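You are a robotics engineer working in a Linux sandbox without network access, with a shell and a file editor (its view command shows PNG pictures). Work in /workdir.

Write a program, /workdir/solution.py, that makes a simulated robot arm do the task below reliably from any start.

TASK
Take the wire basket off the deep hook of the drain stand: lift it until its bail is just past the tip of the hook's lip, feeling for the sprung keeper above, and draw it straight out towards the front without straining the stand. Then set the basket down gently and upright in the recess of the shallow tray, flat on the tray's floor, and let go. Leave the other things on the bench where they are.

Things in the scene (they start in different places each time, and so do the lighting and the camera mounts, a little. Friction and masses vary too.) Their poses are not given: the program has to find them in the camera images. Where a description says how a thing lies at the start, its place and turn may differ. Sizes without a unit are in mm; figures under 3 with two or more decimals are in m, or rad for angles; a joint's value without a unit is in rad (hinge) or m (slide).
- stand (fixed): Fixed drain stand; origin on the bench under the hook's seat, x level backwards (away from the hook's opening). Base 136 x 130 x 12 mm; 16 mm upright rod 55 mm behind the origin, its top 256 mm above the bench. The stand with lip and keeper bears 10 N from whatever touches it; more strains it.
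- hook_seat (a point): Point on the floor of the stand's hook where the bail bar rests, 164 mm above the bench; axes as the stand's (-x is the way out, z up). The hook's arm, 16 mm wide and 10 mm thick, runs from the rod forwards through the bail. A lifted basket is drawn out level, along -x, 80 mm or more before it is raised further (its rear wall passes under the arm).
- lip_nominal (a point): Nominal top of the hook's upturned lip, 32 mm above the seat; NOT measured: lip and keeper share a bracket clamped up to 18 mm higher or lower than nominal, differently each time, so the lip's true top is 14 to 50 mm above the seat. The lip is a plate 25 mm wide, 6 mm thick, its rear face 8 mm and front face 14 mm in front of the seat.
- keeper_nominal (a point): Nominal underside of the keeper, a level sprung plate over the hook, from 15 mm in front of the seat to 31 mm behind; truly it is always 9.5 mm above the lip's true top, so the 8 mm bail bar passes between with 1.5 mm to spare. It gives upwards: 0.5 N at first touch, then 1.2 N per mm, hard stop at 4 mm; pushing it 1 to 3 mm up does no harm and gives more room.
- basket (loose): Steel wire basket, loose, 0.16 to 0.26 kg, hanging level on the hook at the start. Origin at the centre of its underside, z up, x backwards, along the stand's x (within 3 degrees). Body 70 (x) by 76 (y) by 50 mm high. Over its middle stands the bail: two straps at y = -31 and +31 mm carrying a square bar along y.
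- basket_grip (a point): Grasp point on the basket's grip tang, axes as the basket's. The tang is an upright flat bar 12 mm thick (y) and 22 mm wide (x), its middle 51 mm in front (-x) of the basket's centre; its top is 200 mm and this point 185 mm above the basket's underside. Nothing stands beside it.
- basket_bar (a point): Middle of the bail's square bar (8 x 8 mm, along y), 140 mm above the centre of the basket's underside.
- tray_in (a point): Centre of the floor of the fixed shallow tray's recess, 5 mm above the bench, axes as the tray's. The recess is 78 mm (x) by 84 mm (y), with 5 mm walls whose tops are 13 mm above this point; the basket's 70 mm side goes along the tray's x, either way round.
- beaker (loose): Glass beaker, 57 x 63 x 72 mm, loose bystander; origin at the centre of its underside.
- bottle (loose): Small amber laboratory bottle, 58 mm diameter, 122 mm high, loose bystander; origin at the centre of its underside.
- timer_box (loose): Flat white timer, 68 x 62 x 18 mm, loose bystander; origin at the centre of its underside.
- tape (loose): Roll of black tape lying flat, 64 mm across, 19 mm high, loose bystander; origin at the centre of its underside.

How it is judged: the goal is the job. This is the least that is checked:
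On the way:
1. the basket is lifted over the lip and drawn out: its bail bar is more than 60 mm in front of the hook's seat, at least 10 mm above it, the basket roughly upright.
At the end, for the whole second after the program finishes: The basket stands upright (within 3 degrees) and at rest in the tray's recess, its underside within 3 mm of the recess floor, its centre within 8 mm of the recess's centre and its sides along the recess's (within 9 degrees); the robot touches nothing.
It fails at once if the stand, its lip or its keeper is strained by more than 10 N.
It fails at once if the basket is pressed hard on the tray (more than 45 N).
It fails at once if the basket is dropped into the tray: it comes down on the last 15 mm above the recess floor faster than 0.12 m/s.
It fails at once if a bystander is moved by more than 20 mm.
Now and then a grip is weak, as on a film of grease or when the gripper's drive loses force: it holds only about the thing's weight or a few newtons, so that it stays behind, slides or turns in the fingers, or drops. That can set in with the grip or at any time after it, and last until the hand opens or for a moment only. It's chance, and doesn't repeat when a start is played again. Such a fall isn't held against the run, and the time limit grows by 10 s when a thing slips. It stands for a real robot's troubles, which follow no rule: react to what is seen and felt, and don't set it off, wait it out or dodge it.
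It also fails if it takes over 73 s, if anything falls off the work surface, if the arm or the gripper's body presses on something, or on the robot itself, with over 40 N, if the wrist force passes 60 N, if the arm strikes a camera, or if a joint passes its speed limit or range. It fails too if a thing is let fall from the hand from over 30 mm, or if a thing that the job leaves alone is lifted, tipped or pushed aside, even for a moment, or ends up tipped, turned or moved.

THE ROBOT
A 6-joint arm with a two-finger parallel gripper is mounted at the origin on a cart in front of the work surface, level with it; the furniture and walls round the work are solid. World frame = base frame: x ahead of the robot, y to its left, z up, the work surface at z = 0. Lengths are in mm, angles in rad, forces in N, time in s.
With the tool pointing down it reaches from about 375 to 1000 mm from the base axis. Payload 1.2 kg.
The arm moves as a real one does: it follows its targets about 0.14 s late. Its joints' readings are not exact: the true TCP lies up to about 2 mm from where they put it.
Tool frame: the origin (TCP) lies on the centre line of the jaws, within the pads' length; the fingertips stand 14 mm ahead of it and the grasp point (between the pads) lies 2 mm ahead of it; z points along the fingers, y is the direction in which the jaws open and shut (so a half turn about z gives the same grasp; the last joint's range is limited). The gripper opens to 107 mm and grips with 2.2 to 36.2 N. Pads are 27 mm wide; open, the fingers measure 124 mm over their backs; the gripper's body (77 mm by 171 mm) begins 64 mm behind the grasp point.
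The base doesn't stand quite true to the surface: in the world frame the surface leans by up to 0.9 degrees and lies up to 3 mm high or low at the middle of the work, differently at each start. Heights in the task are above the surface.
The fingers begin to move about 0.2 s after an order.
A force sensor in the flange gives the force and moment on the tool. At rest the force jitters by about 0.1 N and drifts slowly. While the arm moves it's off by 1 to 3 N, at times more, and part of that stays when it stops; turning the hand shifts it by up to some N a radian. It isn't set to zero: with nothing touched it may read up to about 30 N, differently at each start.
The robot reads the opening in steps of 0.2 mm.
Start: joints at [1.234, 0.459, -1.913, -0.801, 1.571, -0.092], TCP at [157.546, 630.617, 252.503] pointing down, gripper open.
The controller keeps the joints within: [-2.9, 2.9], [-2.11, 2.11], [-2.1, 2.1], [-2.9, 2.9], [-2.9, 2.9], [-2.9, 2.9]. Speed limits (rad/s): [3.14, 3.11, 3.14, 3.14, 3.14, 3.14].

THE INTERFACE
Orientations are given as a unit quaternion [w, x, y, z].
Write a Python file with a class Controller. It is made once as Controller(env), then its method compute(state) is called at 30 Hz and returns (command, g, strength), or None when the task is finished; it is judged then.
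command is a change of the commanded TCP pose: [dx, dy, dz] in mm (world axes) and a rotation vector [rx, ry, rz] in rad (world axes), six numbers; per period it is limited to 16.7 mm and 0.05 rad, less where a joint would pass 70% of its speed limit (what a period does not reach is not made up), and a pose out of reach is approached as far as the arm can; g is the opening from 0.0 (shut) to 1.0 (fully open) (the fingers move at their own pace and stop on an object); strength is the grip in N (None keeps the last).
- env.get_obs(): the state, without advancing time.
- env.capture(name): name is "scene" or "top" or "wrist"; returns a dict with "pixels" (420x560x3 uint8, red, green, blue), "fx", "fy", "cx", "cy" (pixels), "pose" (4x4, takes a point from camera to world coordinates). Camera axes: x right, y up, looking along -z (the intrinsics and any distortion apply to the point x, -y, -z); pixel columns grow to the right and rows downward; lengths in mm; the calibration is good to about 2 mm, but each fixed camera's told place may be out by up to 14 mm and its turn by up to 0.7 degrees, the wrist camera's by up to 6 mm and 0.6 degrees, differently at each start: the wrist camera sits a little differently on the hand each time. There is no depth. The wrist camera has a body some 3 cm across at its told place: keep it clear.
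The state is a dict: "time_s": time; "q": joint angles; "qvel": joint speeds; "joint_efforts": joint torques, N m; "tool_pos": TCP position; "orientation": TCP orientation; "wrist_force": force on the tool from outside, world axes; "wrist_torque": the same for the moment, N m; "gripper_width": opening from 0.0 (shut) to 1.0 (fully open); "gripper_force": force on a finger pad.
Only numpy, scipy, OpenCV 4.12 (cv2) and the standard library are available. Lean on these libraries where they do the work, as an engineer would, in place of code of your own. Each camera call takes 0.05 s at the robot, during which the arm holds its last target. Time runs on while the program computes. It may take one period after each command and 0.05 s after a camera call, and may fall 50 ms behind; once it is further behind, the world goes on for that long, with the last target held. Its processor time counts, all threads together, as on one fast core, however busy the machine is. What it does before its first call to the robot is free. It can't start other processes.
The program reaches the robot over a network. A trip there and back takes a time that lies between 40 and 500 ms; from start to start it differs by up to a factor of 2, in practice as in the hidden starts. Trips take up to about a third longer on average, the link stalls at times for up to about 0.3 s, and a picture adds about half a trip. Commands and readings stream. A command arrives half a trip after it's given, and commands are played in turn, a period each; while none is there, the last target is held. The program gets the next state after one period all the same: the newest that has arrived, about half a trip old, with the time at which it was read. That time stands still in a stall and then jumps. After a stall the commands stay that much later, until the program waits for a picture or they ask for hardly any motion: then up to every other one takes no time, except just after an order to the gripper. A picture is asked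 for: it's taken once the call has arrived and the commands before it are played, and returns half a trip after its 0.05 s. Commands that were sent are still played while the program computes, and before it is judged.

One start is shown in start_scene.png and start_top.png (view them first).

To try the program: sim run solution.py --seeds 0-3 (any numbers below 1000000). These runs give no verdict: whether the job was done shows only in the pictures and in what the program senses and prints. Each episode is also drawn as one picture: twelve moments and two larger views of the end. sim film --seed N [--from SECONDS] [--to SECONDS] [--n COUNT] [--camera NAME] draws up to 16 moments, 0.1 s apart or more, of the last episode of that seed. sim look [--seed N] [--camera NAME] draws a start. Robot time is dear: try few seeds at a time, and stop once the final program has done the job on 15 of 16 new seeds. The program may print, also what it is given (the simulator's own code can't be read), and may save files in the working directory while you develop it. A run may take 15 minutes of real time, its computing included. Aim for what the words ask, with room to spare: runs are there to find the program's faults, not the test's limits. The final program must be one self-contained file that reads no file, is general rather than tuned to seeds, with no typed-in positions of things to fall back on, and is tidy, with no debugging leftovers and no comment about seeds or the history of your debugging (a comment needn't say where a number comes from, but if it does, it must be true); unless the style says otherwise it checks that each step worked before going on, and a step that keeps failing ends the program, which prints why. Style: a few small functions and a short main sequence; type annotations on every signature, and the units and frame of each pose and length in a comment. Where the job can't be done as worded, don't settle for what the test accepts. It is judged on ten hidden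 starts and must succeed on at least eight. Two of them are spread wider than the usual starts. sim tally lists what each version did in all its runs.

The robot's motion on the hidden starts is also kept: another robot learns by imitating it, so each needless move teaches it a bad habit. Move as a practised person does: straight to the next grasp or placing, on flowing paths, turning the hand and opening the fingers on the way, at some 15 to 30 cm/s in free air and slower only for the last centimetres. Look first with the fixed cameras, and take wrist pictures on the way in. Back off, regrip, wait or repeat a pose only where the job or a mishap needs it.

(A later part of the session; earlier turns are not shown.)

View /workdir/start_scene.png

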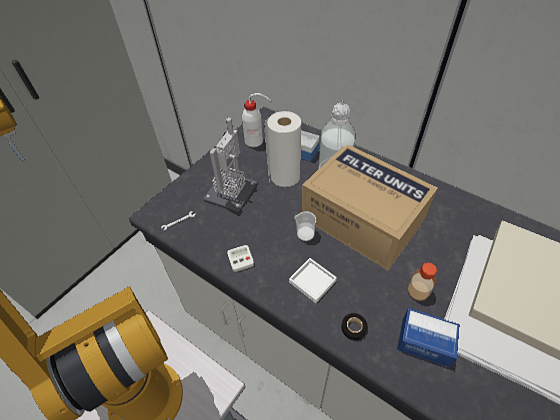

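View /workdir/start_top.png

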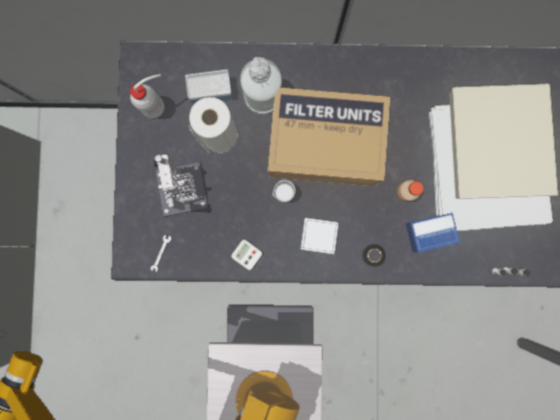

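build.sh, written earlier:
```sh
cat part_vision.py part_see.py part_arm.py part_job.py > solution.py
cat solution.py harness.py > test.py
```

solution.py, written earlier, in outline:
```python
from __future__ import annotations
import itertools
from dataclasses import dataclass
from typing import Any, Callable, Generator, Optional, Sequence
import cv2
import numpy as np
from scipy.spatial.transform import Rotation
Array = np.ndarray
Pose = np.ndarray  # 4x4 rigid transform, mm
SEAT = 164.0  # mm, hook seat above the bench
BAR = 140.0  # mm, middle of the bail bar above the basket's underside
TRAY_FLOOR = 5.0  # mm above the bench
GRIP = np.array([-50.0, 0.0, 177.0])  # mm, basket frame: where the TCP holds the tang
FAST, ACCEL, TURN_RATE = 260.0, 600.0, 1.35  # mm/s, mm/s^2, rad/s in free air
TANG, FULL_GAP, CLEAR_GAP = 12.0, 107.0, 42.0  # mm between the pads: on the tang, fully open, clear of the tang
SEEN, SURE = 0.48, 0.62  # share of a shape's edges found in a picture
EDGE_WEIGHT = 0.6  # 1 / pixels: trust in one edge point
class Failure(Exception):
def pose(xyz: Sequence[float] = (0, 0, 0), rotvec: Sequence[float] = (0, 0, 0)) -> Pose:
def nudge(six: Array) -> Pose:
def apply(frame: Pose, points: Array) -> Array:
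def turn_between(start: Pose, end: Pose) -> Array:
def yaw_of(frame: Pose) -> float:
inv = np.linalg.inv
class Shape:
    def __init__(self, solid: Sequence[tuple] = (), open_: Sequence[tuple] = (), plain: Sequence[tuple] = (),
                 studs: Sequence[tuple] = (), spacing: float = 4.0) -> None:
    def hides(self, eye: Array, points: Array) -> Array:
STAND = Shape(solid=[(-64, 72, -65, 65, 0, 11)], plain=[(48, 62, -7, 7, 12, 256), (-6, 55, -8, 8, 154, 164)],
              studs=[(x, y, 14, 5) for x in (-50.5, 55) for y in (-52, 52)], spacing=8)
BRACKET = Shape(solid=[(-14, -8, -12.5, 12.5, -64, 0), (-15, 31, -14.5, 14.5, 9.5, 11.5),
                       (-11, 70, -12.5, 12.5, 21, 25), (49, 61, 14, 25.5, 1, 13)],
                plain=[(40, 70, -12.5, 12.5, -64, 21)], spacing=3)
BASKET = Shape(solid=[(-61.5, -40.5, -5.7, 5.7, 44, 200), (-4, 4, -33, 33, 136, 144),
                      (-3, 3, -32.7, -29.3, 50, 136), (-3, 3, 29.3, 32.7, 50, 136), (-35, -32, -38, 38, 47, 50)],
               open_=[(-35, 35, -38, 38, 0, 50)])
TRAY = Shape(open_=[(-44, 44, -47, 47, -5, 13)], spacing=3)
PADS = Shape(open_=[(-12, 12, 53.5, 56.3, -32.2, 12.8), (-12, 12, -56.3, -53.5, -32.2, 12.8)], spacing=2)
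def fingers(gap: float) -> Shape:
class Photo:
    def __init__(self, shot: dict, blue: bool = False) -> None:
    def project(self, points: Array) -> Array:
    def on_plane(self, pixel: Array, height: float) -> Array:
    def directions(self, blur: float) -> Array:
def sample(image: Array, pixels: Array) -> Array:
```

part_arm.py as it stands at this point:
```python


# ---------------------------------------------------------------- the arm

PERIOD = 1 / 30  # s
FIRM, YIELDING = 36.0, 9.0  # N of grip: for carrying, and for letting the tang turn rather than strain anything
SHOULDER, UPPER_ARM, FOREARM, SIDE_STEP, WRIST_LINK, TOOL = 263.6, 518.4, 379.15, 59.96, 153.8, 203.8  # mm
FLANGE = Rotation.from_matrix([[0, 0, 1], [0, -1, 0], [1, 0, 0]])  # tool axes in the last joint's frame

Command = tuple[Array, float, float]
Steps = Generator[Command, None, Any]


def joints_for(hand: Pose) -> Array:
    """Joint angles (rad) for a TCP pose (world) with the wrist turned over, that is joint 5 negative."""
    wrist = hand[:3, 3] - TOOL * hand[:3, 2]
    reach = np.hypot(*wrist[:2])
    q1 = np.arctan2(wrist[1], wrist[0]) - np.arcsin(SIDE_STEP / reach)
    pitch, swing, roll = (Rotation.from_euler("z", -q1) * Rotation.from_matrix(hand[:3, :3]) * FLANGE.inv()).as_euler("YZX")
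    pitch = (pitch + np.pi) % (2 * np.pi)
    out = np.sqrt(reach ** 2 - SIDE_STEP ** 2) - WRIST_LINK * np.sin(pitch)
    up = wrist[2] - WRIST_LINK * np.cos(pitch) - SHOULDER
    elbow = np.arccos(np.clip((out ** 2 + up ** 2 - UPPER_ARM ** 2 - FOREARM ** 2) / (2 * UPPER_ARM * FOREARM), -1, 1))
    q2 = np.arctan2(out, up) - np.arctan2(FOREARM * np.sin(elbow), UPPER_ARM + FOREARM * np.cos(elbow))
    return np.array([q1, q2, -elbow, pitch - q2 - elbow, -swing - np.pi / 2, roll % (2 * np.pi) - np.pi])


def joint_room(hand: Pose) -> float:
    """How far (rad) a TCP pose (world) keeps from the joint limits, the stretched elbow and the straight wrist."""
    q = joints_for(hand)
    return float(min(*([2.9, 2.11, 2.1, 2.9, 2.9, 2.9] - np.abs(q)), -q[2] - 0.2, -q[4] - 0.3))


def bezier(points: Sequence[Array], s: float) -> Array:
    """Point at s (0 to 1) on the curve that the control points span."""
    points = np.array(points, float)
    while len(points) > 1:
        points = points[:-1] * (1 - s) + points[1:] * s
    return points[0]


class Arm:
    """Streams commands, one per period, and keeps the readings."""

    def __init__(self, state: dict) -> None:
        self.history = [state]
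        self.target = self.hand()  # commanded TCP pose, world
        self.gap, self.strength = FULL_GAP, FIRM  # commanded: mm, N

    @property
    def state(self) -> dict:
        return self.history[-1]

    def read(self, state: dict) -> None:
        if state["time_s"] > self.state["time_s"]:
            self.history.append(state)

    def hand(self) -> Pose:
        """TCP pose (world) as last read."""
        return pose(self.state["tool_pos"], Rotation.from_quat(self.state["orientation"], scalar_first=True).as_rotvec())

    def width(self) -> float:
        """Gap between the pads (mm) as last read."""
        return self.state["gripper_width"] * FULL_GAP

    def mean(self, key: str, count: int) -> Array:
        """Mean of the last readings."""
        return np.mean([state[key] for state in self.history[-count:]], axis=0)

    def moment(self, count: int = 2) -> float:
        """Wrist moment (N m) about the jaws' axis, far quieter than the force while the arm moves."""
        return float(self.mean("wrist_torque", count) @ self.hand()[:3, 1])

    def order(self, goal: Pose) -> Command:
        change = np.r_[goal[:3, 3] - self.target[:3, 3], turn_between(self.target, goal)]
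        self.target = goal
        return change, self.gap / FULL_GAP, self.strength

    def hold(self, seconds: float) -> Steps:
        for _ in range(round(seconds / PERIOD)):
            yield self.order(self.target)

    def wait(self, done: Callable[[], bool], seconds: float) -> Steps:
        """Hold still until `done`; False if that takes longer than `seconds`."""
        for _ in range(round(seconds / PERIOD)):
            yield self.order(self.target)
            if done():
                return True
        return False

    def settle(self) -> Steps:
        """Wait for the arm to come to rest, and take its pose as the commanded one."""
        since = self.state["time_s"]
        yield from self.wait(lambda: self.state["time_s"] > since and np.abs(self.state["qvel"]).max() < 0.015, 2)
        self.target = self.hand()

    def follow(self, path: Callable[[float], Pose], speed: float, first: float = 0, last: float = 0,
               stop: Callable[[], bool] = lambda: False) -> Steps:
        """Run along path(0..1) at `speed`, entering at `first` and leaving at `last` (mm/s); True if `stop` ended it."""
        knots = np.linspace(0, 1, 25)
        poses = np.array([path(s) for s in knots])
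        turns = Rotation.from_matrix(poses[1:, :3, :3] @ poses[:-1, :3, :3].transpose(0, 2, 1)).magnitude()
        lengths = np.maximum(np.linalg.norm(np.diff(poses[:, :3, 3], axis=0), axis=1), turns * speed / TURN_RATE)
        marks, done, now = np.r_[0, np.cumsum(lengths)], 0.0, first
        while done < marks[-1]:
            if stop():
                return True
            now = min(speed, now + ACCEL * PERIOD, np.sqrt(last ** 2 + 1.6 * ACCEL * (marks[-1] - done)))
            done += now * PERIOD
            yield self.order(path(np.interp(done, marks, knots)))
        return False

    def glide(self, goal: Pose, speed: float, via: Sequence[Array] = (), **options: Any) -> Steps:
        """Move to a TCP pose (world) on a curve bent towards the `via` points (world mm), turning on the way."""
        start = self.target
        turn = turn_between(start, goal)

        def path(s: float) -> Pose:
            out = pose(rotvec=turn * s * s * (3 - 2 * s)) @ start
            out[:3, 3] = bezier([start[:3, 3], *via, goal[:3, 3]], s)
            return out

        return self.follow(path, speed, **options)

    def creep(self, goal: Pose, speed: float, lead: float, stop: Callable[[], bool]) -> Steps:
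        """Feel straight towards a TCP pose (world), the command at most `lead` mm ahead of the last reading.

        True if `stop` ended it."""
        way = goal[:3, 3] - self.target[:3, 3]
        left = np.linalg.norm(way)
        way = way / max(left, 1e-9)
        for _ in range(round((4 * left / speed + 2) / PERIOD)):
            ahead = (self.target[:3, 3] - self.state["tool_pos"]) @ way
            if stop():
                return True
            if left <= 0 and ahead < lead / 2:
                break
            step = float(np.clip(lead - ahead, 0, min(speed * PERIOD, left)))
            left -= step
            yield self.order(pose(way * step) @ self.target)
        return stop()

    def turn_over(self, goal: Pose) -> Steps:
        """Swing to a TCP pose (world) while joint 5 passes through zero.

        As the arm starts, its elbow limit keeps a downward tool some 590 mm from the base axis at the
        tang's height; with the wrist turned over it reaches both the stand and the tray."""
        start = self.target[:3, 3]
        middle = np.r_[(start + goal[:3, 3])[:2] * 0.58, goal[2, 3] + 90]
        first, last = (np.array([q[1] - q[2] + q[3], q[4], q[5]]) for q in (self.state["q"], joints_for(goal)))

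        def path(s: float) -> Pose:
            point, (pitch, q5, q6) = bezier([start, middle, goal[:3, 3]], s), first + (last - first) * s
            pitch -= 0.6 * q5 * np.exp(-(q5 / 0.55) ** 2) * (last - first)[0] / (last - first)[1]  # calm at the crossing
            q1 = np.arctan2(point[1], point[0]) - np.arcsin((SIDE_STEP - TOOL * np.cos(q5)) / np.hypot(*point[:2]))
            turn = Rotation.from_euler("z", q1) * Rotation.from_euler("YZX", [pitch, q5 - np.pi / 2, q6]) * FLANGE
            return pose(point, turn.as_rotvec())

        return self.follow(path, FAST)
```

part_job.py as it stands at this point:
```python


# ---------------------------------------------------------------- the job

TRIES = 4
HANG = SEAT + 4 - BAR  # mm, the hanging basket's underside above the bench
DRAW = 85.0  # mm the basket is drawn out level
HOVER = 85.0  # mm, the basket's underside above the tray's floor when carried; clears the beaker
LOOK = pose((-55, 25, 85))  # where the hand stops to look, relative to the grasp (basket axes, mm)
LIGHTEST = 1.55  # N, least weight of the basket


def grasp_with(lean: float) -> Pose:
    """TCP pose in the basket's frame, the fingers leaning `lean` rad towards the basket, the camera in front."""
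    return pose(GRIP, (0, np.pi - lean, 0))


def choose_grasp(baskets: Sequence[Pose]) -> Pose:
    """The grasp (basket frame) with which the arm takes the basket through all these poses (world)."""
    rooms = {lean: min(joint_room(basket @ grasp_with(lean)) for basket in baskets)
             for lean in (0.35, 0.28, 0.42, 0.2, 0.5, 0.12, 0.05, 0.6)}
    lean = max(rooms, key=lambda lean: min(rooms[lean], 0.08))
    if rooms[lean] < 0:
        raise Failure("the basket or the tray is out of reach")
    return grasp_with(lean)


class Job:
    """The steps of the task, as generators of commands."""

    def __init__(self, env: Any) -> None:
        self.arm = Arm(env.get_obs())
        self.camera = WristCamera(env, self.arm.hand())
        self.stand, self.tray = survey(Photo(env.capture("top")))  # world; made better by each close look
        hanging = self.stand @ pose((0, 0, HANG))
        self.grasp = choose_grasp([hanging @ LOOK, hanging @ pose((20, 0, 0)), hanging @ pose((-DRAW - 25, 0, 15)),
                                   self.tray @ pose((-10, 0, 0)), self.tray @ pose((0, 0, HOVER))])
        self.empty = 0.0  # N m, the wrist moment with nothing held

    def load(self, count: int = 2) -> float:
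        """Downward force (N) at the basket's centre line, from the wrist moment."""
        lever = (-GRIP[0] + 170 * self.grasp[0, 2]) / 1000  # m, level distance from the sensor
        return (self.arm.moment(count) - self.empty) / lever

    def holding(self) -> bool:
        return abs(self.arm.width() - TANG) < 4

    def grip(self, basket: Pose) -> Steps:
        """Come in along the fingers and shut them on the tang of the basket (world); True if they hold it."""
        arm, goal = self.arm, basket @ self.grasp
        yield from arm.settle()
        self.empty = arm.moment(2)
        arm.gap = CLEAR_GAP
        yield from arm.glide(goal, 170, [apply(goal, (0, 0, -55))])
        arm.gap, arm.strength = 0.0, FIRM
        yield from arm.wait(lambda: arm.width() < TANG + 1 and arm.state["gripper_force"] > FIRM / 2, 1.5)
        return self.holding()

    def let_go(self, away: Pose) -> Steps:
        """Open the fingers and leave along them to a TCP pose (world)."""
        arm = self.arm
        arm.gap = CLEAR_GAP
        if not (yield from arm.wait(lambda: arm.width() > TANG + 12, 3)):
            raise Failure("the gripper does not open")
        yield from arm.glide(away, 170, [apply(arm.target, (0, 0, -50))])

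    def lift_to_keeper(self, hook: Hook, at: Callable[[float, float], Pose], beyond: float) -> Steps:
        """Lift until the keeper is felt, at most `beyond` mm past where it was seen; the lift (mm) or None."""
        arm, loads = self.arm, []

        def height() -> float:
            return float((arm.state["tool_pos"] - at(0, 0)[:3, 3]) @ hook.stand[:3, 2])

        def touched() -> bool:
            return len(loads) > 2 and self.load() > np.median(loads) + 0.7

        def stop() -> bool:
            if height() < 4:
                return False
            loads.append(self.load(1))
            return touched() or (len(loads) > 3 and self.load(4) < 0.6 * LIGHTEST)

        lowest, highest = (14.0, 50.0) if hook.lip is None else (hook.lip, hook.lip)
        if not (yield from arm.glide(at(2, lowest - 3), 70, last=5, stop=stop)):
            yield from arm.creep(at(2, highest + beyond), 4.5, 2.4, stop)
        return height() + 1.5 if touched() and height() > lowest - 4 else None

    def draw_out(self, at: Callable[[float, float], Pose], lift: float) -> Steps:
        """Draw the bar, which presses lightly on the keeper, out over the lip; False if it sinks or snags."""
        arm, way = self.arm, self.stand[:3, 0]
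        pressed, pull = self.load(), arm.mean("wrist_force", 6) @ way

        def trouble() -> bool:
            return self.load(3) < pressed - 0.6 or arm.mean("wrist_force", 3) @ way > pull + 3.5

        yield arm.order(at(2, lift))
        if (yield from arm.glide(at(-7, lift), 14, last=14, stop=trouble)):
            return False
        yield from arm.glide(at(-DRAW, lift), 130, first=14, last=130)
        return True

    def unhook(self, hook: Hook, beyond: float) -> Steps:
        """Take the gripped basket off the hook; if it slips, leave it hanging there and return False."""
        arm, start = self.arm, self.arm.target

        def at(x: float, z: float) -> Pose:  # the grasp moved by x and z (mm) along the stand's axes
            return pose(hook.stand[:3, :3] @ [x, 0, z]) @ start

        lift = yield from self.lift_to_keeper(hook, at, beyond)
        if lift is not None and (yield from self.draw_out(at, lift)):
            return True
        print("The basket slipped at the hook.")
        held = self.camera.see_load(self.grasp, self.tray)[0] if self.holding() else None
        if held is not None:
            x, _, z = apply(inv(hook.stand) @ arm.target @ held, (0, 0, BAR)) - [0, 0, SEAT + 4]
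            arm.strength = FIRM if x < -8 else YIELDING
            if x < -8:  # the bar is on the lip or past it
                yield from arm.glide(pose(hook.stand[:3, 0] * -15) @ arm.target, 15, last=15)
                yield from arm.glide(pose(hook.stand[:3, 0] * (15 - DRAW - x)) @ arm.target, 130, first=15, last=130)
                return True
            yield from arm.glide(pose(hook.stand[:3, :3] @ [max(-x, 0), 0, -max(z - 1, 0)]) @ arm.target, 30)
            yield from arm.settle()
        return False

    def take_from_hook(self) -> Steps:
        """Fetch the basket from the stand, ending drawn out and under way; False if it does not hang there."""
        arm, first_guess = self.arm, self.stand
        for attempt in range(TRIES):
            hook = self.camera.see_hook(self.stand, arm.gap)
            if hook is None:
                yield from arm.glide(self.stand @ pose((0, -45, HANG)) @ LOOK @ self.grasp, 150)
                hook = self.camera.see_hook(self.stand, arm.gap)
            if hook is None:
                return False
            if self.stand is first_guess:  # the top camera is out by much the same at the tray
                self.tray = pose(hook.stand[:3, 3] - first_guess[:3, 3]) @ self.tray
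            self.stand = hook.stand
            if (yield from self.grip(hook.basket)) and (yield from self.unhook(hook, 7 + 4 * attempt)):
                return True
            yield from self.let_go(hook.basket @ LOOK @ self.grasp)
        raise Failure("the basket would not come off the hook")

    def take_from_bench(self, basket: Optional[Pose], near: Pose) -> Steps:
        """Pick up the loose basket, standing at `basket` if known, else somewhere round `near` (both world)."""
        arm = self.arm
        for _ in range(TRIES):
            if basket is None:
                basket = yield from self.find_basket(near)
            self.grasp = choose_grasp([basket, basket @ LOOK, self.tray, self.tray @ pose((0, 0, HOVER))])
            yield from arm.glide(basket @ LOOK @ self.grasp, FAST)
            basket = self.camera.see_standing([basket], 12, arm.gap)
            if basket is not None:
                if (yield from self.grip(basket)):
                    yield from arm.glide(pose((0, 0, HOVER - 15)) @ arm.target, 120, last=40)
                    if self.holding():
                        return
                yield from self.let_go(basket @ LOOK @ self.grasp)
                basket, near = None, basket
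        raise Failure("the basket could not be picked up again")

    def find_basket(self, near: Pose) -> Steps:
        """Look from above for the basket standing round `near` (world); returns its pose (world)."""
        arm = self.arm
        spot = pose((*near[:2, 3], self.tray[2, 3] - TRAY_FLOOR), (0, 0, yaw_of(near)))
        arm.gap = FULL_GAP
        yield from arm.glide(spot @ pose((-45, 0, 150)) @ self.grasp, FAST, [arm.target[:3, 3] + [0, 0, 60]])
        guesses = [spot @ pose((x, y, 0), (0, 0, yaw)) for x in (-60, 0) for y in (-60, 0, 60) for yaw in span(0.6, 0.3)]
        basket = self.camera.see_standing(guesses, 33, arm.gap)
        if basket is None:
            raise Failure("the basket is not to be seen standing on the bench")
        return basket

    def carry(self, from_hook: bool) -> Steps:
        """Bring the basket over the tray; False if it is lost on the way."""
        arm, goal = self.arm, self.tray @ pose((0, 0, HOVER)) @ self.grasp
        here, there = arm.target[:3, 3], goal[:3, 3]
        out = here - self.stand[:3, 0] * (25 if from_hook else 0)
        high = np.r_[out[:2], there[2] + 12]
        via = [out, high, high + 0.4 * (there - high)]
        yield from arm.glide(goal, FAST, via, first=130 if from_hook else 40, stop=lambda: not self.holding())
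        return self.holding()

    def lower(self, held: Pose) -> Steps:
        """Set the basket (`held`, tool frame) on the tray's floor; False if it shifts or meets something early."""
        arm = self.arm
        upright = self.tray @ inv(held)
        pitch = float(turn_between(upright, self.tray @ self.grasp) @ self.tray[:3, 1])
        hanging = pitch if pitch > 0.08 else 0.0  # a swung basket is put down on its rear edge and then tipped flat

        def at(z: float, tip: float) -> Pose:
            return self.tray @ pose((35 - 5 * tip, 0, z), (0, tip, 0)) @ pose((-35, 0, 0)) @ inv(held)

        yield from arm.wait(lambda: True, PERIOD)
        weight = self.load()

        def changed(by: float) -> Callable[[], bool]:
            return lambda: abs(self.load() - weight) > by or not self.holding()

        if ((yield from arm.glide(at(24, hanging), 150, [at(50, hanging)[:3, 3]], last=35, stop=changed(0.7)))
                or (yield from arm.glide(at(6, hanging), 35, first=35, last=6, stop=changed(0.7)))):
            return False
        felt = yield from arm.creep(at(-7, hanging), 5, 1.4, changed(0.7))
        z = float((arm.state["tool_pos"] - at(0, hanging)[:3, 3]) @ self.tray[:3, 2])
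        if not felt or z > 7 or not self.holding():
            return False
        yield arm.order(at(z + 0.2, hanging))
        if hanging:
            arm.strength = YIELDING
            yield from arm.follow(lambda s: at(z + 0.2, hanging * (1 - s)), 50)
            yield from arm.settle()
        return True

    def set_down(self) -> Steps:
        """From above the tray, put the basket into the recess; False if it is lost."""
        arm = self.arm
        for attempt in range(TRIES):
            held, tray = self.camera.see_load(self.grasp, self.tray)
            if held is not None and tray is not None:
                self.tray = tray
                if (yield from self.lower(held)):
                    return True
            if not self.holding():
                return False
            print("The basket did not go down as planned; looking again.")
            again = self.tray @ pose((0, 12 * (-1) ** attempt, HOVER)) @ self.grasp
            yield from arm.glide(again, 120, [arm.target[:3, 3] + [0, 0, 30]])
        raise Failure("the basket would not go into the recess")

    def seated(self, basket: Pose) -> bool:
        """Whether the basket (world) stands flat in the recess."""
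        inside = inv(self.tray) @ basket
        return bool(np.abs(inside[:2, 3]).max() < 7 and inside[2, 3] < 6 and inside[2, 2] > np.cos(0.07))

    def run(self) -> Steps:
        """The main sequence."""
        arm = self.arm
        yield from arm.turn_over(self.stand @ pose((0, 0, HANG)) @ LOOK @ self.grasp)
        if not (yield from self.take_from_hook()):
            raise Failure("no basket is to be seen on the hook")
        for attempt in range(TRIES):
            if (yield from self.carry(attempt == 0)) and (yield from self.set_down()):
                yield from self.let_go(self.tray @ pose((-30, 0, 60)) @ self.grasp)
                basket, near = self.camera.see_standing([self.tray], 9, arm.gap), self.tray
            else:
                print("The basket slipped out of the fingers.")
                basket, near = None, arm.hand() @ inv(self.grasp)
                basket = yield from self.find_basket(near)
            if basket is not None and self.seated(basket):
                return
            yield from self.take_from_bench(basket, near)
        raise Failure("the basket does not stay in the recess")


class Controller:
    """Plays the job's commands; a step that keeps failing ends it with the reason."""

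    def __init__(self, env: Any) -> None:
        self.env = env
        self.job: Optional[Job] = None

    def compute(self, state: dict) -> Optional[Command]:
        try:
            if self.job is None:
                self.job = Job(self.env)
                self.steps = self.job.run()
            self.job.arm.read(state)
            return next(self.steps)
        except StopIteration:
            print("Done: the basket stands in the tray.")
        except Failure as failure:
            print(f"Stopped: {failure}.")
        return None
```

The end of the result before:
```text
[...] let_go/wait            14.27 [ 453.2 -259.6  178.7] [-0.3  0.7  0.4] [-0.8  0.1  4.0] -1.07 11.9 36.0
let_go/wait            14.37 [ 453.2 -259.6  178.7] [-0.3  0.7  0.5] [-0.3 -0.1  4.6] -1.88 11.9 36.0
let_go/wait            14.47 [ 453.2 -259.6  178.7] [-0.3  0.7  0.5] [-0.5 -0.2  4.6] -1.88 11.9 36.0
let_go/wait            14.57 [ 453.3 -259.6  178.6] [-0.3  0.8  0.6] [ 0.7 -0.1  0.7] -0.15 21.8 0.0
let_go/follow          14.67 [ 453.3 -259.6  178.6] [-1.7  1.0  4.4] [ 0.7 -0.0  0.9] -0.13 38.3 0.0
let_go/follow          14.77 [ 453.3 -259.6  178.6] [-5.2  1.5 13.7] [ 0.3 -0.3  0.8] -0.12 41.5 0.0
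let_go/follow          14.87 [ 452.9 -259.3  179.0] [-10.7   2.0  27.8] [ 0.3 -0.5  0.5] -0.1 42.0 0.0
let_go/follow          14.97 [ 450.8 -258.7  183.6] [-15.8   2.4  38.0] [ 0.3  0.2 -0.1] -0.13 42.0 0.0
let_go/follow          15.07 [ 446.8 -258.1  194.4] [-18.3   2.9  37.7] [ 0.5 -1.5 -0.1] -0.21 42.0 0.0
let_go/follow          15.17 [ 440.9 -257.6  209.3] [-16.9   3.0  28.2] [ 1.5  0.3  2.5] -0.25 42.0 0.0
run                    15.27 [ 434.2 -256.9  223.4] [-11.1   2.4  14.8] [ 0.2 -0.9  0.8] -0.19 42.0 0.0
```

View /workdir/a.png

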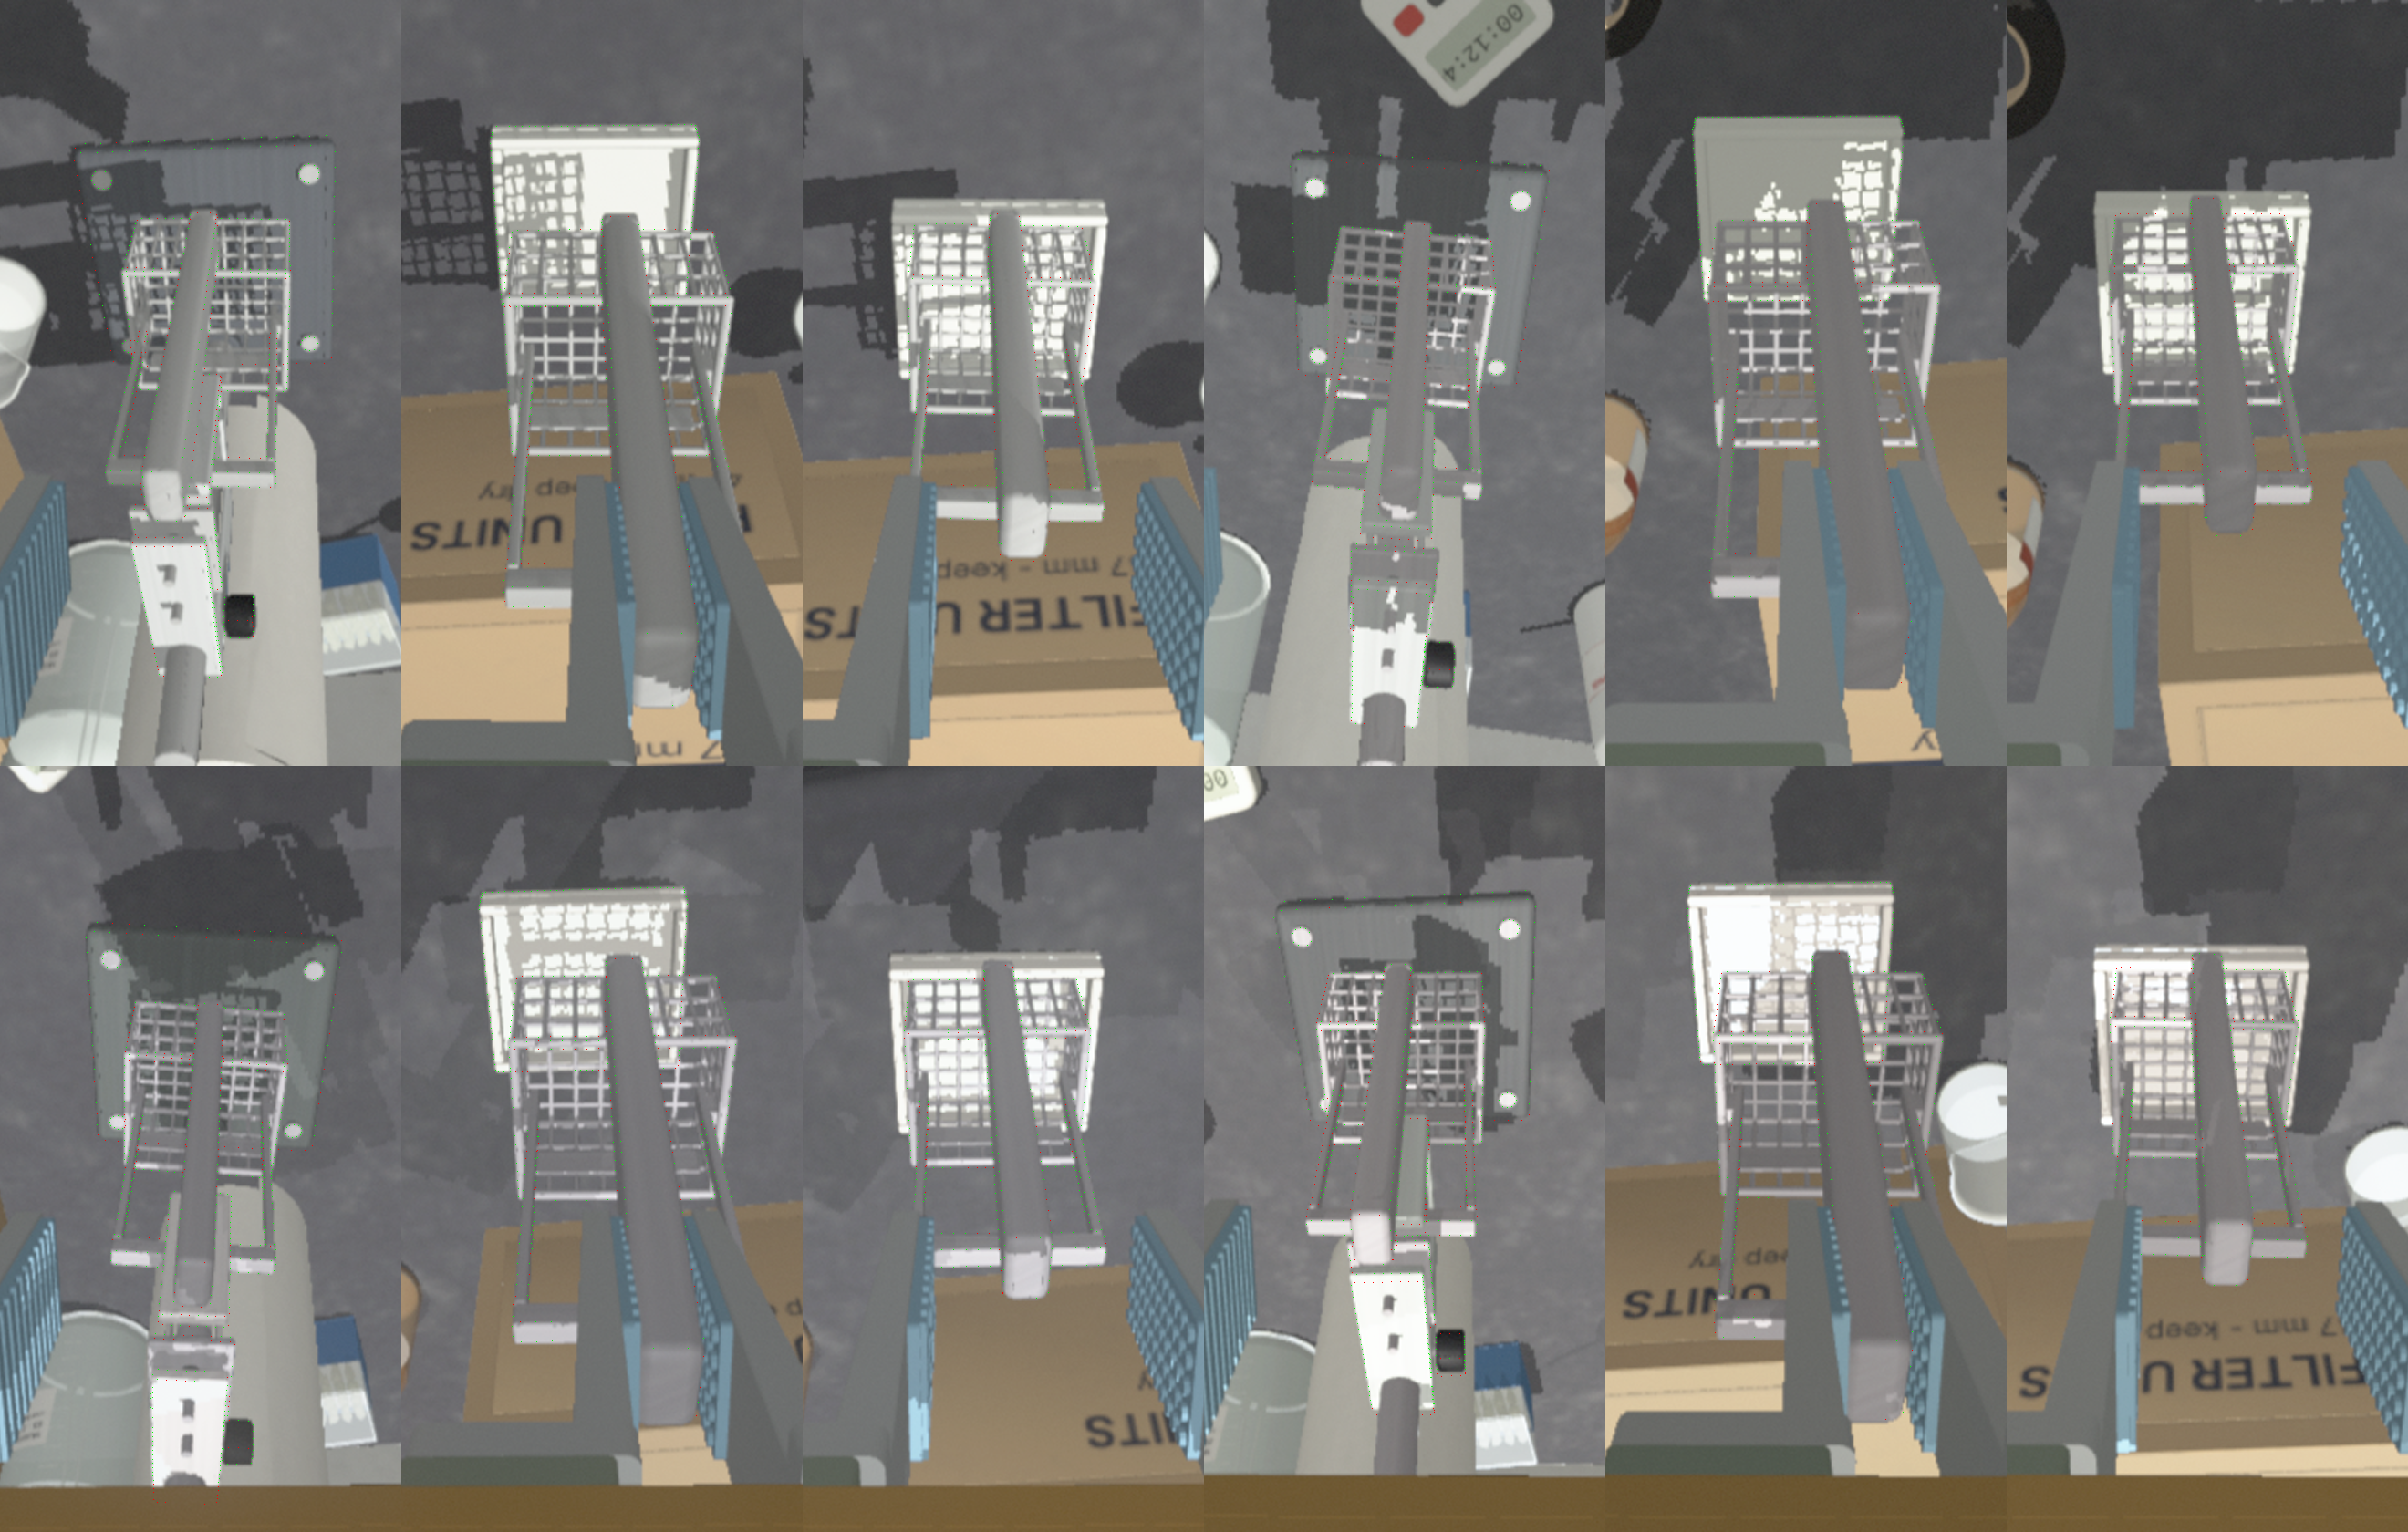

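```bash
cd /workdir; cat > t_flip.py <<'E'
from solution import *
import pickle,sys
np.set_printoptions(suppress=True,precision=2,linewidth=170)
st=pickle.load(open('data/start_0.pkl','rb'))['state']
pts=np.array([[x,y,z] for x in(-14,14) for y in (-62,62) for z in (14,-30)]+[[x,y,z] for x in(-39,39) for y in (-86,0,86) for z in (-62,-140)]+[[93,-14,-143],[78,-14,-128]])
def path(goal,f,h,flat=.6):
    start=st['tool_pos']; mid=(start+goal[:3,3])[:2]/2; middle=np.r_[mid/np.linalg.norm(mid)*f,h]
    first,last=(np.array([q[1]-q[2]+q[3],q[4],q[5]]) for q in (st['q'],joints_for(goal)))
    out=[]
    for s in np.linspace(0,1,50):
        point,(pitch,q5,q6)=bezier([start,middle,goal[:3,3]],s),first+(last-first)*s
        pitch-=flat*q5*np.exp(-(q5/.55)**2)*(last-first)[0]/(last-first)[1]
        q1=np.arctan2(point[1],point[0])-np.arcsin((SIDE_STEP-TOOL*np.cos(q5))/np.hypot(*point[:2]))
        H=pose(point,(Rotation.from_euler('z',q1)*Rotation.from_euler('YZX',[pitch,q5-np.pi/2,q6])*FLANGE).as_rotvec())
        w=point-TOOL*H[:3,2]; o=np.sqrt(w[0]**2+w[1]**2-SIDE_STEP**2)-WRIST_LINK*np.sin(pitch); u=w[2]-WRIST_LINK*np.cos(pitch)-SHOULDER
        out.append((np.arccos(np.clip((o*o+u*u-UPPER_ARM**2-FOREARM**2)/(2*UPPER_ARM*FOREARM),-1,1)),H,w))
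    return out
def dist(P,x,y,r,h):
    return np.hypot(np.maximum(np.hypot(P[:,0]-x,P[:,1]-y)-r,0),np.maximum(P[:,2]-h,0)).min()
for f,h in ((620,380),(650,420),(680,440),(640,480),(700,400)):
  print(f,h)
  for sx,sy,yaw in ((420,60,0),(450,110,-.4),(470,160,.3),(570,130,0),(560,350,.4),(450,380,-.3),(680,380,-.35),(720,420,.4),(640,100,.2)):
    S=pose((sx,sy,0),(0,0,yaw)); hg=S@pose((0,0,HANG)); T=pose((420,-100,5),(0,0,.3))
    try: g=choose_grasp([hg@LOOK,hg@pose((20,0,0)),hg@pose((-DRAW-25,0,15)),T,T@pose((0,0,HOVER))])
    except Failure: print('unreach',sx,sy); continue
    o=path(hg@LOOK@g,f,h); P=np.vstack([apply(H,pts) for _,H,_ in o]); tc=np.array([H[:3,3] for _,H,_ in o])
    print((sx,sy),'lean %.2f q3 %.2f len %.0f straight %.0f'%(np.arcsin(g[0,2]),max(a for a,_,_ in o),np.linalg.norm(np.diff(tc,axis=0),axis=1).sum(),np.linalg.norm(tc[0]-tc[-1])),'stand %.0f roll %.0f wash %.0f ymax %.0f'%(dist(P,*apply(S,(10,0,0))[:2],70,256),dist(P,735,165,60,260),dist(P,800,350,40,230),max(w[1] for _,_,w in o)))
E
python3 t_flip.py
```

```text
620 380
unreach 420 60
(450, 110) lean 0.28 q3 1.99 len 537 straight 502 stand 42 roll 278 wash 379 ymax 703
(470, 160) lean 0.12 q3 2.01 len 557 straight 521 stand 39 roll 277 wash 399 ymax 702
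(570, 130) lean 0.35 q3 1.98 len 596 straight 567 stand 42 roll 199 wash 308 ymax 689
(560, 350) lean 0.35 q3 1.91 len 444 straight 422 stand 42 roll 209 wash 278 ymax 706
(450, 380) lean 0.35 q3 1.91 len 310 straight 282 stand 42 roll 372 wash 394 ymax 729
(680, 380) lean 0.50 q3 1.91 len 492 straight 474 stand 43 roll 198 wash 183 ymax 717
(720, 420) lean 0.42 q3 1.91 len 527 straight 511 stand 43 roll 146 wash 118 ymax 702
(640, 100) lean 0.35 q3 1.97 len 673 straight 647 stand 42 roll 139 wash 275 ymax 678
650 420
unreach 420 60
(450, 110) lean 0.28 q3 1.94 len 559 straight 502 stand 42 roll 278 wash 379 ymax 712
(470, 160) lean 0.12 q3 1.95 len 578 straight 521 stand 39 roll 275 wash 396 ymax 710
(570, 130) lean 0.35 q3 1.92 len 615 straight 567 stand 42 roll 199 wash 307 ymax 697
(560, 350) lean 0.35 q3 1.91 len 464 straight 422 stand 42 roll 209 wash 278 ymax 716
(450, 380) lean 0.35 q3 1.91 len 334 straight 282 stand 42 roll 372 wash 394 ymax 740
(680, 380) lean 0.50 q3 1.91 len 504 straight 474 stand 43 roll 198 wash 183 ymax 727
(720, 420) lean 0.42 q3 1.91 len 539 straight 511 stand 43 roll 146 wash 118 ymax 712
(640, 100) lean 0.35 q3 1.91 len 690 straight 647 stand 42 roll 139 wash 271 ymax 685
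680 440
unreach 420 60
(450, 110) lean 0.28 q3 1.91 len 576 straight 502 stand 42 roll 278 wash 378 ymax 721
(470, 160) lean 0.12 q3 1.91 len 596 straight 521 stand 39 roll 273 wash 392 ymax 719
(570, 130) lean 0.35 q3 1.91 len 631 straight 567 stand 42 roll 198 wash 306 ymax 706
(560, 350) lean 0.35 q3 1.91 len 479 straight 422 stand 42 roll 209 wash 278 ymax 726
(450, 380) lean 0.35 q3 1.91 len 353 straight 282 stand 42 roll 372 wash 394 ymax 751
(680, 380) lean 0.50 q3 1.91 len 512 straight 474 stand 43 roll 198 wash 183 ymax 737
(720, 420) lean 0.42 q3 1.91 len 548 straight 511 stand 43 roll 146 wash 118 ymax 721
(640, 100) lean 0.35 q3 1.91 len 704 straight 647 stand 42 roll 139 wash 267 ymax 693
640 480
unreach 420 60
(450, 110) lean 0.28 q3 1.91 len 580 straight 502 stand 42 roll 278 wash 379 ymax 709
(470, 160) lean 0.12 q3 1.92 len 599 straight 521 stand 42 roll 277 wash 402 ymax 707
(570, 130) lean 0.35 q3 1.91 len 634 straight 567 stand 42 roll 199 wash 308 ymax 694
(560, 350) lean 0.35 q3 1.91 len 489 straight 422 stand 42 roll 209 wash 278 ymax 712
(450, 380) lean 0.35 q3 1.91 len 368 straight 282 stand 42 roll 372 wash 394 ymax 737
(680, 380) lean 0.50 q3 1.91 len 530 straight 474 stand 43 roll 198 wash 183 ymax 723
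(720, 420) lean 0.42 q3 1.91 len 564 straight 511 stand 43 roll 146 wash 118 ymax 709
(640, 100) lean 0.35 q3 1.91 len 707 straight 647 stand 42 roll 139 wash 276 ymax 683
700 400
unreach 420 60
(450, 110) lean 0.28 q3 1.91 len 570 straight 502 stand 42 roll 278 wash 376 ymax 728
(470, 160) lean 0.12 q3 1.91 len 590 straight 521 stand 38 roll 271 wash 384 ymax 725
(570, 130) lean 0.35 q3 1.91 len 626 straight 567 stand 42 roll 196 wash 303 ymax 712
(560, 350) lean 0.35 q3 1.91 len 470 straight 422 stand 42 roll 209 wash 278 ymax 732
(450, 380) lean 0.35 q3 1.91 len 339 straight 282 stand 42 roll 372 wash 394 ymax 759
(680, 380) lean 0.50 q3 1.91 len 499 straight 474 stand 43 roll 198 wash 183 ymax 744
(720, 420) lean 0.42 q3 1.91 len 536 straight 511 stand 43 roll 146 wash 118 ymax 728
(640, 100) lean 0.35 q3 1.91 len 700 straight 647 stand 42 roll 137 wash 260 ymax 698
```

```bash
cd /workdir; python3 - <<'E'
s=open('part_arm.py').read()
s=s.replace("middle = np.r_[(start + goal[:3, 3])[:2] * 0.58, goal[2, 3] + 90]","bearing = (start + goal[:3, 3])[:2]\n        middle = np.r_[650 * bearing / np.linalg.norm(bearing), 420]  # arching up and out keeps the elbow off its limit")
open('part_arm.py','w').write(s)
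s=open('part_job.py').read()
s=s.replace("hanging @ pose((-DRAW - 25, 0, 15))","hanging @ pose((-DRAW - 20, 0, 30))").replace("0.12, 0.05, 0.6)","0.12, 0.6, 0.05, 0.0)").replace("if rooms[lean] < 0:","if rooms[lean] < -0.05:")
s=s.replace("(25 if from_hook else 0)","(35 if from_hook else 0)").replace("via = [out, high, high + 0.4 * (there - high)]","via = [out, high + 0.08 * (there - high), high + 0.5 * (there - high)]")
s=s.replace("yield from arm.wait(lambda: True, PERIOD)","yield from arm.settle()").replace("at(6, hanging), 35","at(5, hanging), 35")
open('part_job.py','w').write(s)
E
sh build.sh
cat > slip.sh <<'E'
# seed tag after dur N [g]
G=""; [ -n "$6" ] && G=",g=$6"
sed "s|#TESTLINE|TEST=dict(tag='$2',after=$3,dur=$4,N=$5$G)|" test.py > test_slip.py; sim run test_slip.py --seeds $1
E
sh slip.sh 6 grip/wait 0 99 2.2; sh slip.sh 7 carry/follow 0.4 99 2.2
```

```text
seed 6: ran (27.98 s, 0.36 s of it while the program computed)
  peaks (forces smoothed over 0.04 s; joint_speed as a share of its limit): {'wrist_N': 7.73, 'joint_speed': 0.53}
  printed:
    The basket slipped at the hook.
    The basket did not go down as planned; looking again.
    The basket did not go down as planned; looking again.
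    The basket did not go down as planned; looking again.
    Done: the basket stands in the tray.
    96092504 lean 0.28 stand [590.  304.6   0.1] tray [ 419.9 -135.     6.2] maxq3 2.04 maxq4 2.53
      pic (2, 'B') 0.75 [ 0.2  2.9  3.7  0.  -0.   1.7  1.5  1.6 -0.1 -0.5  6.9]
      pic (2, 'K') 0.80 
      pic (3, 'B') 0.73 [-4.5 -0.5 -7.4  0.1  6.4  0.   0.   0.   0.   0.   0.   0. ]
      pic (3, 'T') 0.00 
      pic (4, 'B') 0.64 [ 1.6 -0.8 -3.6 -0.3 -0.2  0.  -3.5  1.3  0.4 -0.7 10.2]
      pic (4, 'K') 0.85 
      pic (5, 'B') 0.76 [ 6.8 -0.4  5.2  0.   3.6  0.   0.   0.   0.   0.   0.   0. ]
      pic (5, 'T') 0.92 
      pic (6, 'B') 0.73 [ 6.7 -0.4  5.   0.1  3.5 -0.   0.   0.   0.   0.   0.   0. ]
      pic (6, 'T') 0.92 
      pic (7, 'B') 0.74 [ 6.6 -0.5  5.1  0.1  3.6 -0.   0.   0.1 -0.5 -0.   0.   0.1]
      pic (7, 'T') 0.92 
      pic (8, 'B') 0.75 [ 7.  -0.4  5.   0.1  3.7 -0.   0.   0.   0.   0.   0.   0. ]
      pic (8, 'T') 0.91 
      pic (9, 'B') 0.72 [-0.3  0.3  0.8 -0.2  0.5  0.3]
    run/follow@0.0 settle/wait@3.8 grip/follow@4.2 grip/wait@5.0 lift_to_keeper/follow@6.5 unhook/follow@7.0 settle/wait@7.9 let_go/wait@8.1 let_go/follow@8.6 settle/wait@9.4 grip/follow@9.8 grip/wait@10.7 lift_to_keeper/follow@11.2 lift_to_keeper/creep@11.8 unhook/draw_out@12.6 draw_out/follow@12.7 carry/follow@14.0 settle/wait@16.0 lower/follow@16.4 set_down/follow@17.2 settle/wait@18.0 lower/follow@18.6 set_down/follow@19.4 settle/wait@20.2 lower/follow@20.6 set_down/follow@21.4 settle/wait@22.2 lower/follow@22.6 lower/creep@23.8 set_down/lower@25.3 let_go/wait@25.3 let_go/follow@25.8 run@26.4
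seed 6 drawn, picture: /workdir/pics/film_17_6.png
1 run
seed 7: ran (19.44 s, 0.33 s of it while the program computed)
  peaks (forces smoothed over 0.04 s; joint_speed as a share of its limit): {'wrist_N': 4.51, 'joint_speed': 0.52}
  printed:
    Done: the basket stands in the tray.
    91881006 lean 0.35 stand [599.2 324.5   5.4] tray [ 484.2 -208.3    5.2] maxq3 2.02 maxq4 2.51
      pic (2, 'B') 0.74 [-1.1 -1.   5.4  0.5 -0.5 -3.1 -0.7  4.5 -0.2  1.3 14.6]
      pic (2, 'K') 0.76 
      pic (3, 'B') 0.74 [-1.1 -0.  -7.6  0.1 20.7  0.1 -4.2  1.9 -5.2  0.   0.   0.2]
      pic (3, 'T') 0.77 
      pic (4, 'B') 0.71 [-2.9  0.3 -0.8  0.6 -0.9 -0.8]
    run/follow@0.0 settle/wait@3.7 grip/follow@4.1 grip/wait@5.0 lift_to_keeper/follow@5.5 lift_to_keeper/creep@6.2 unhook/draw_out@7.0 draw_out/follow@7.0 carry/follow@8.4 settle/wait@10.8 lower/follow@11.1 lower/creep@12.4 set_down/lower@14.8 lower/follow@14.8 settle/wait@16.3 let_go/wait@16.8 let_go/follow@17.2 run@17.9
seed 7 drawn, picture: /workdir/pics/film_18_7.png
1 run
```

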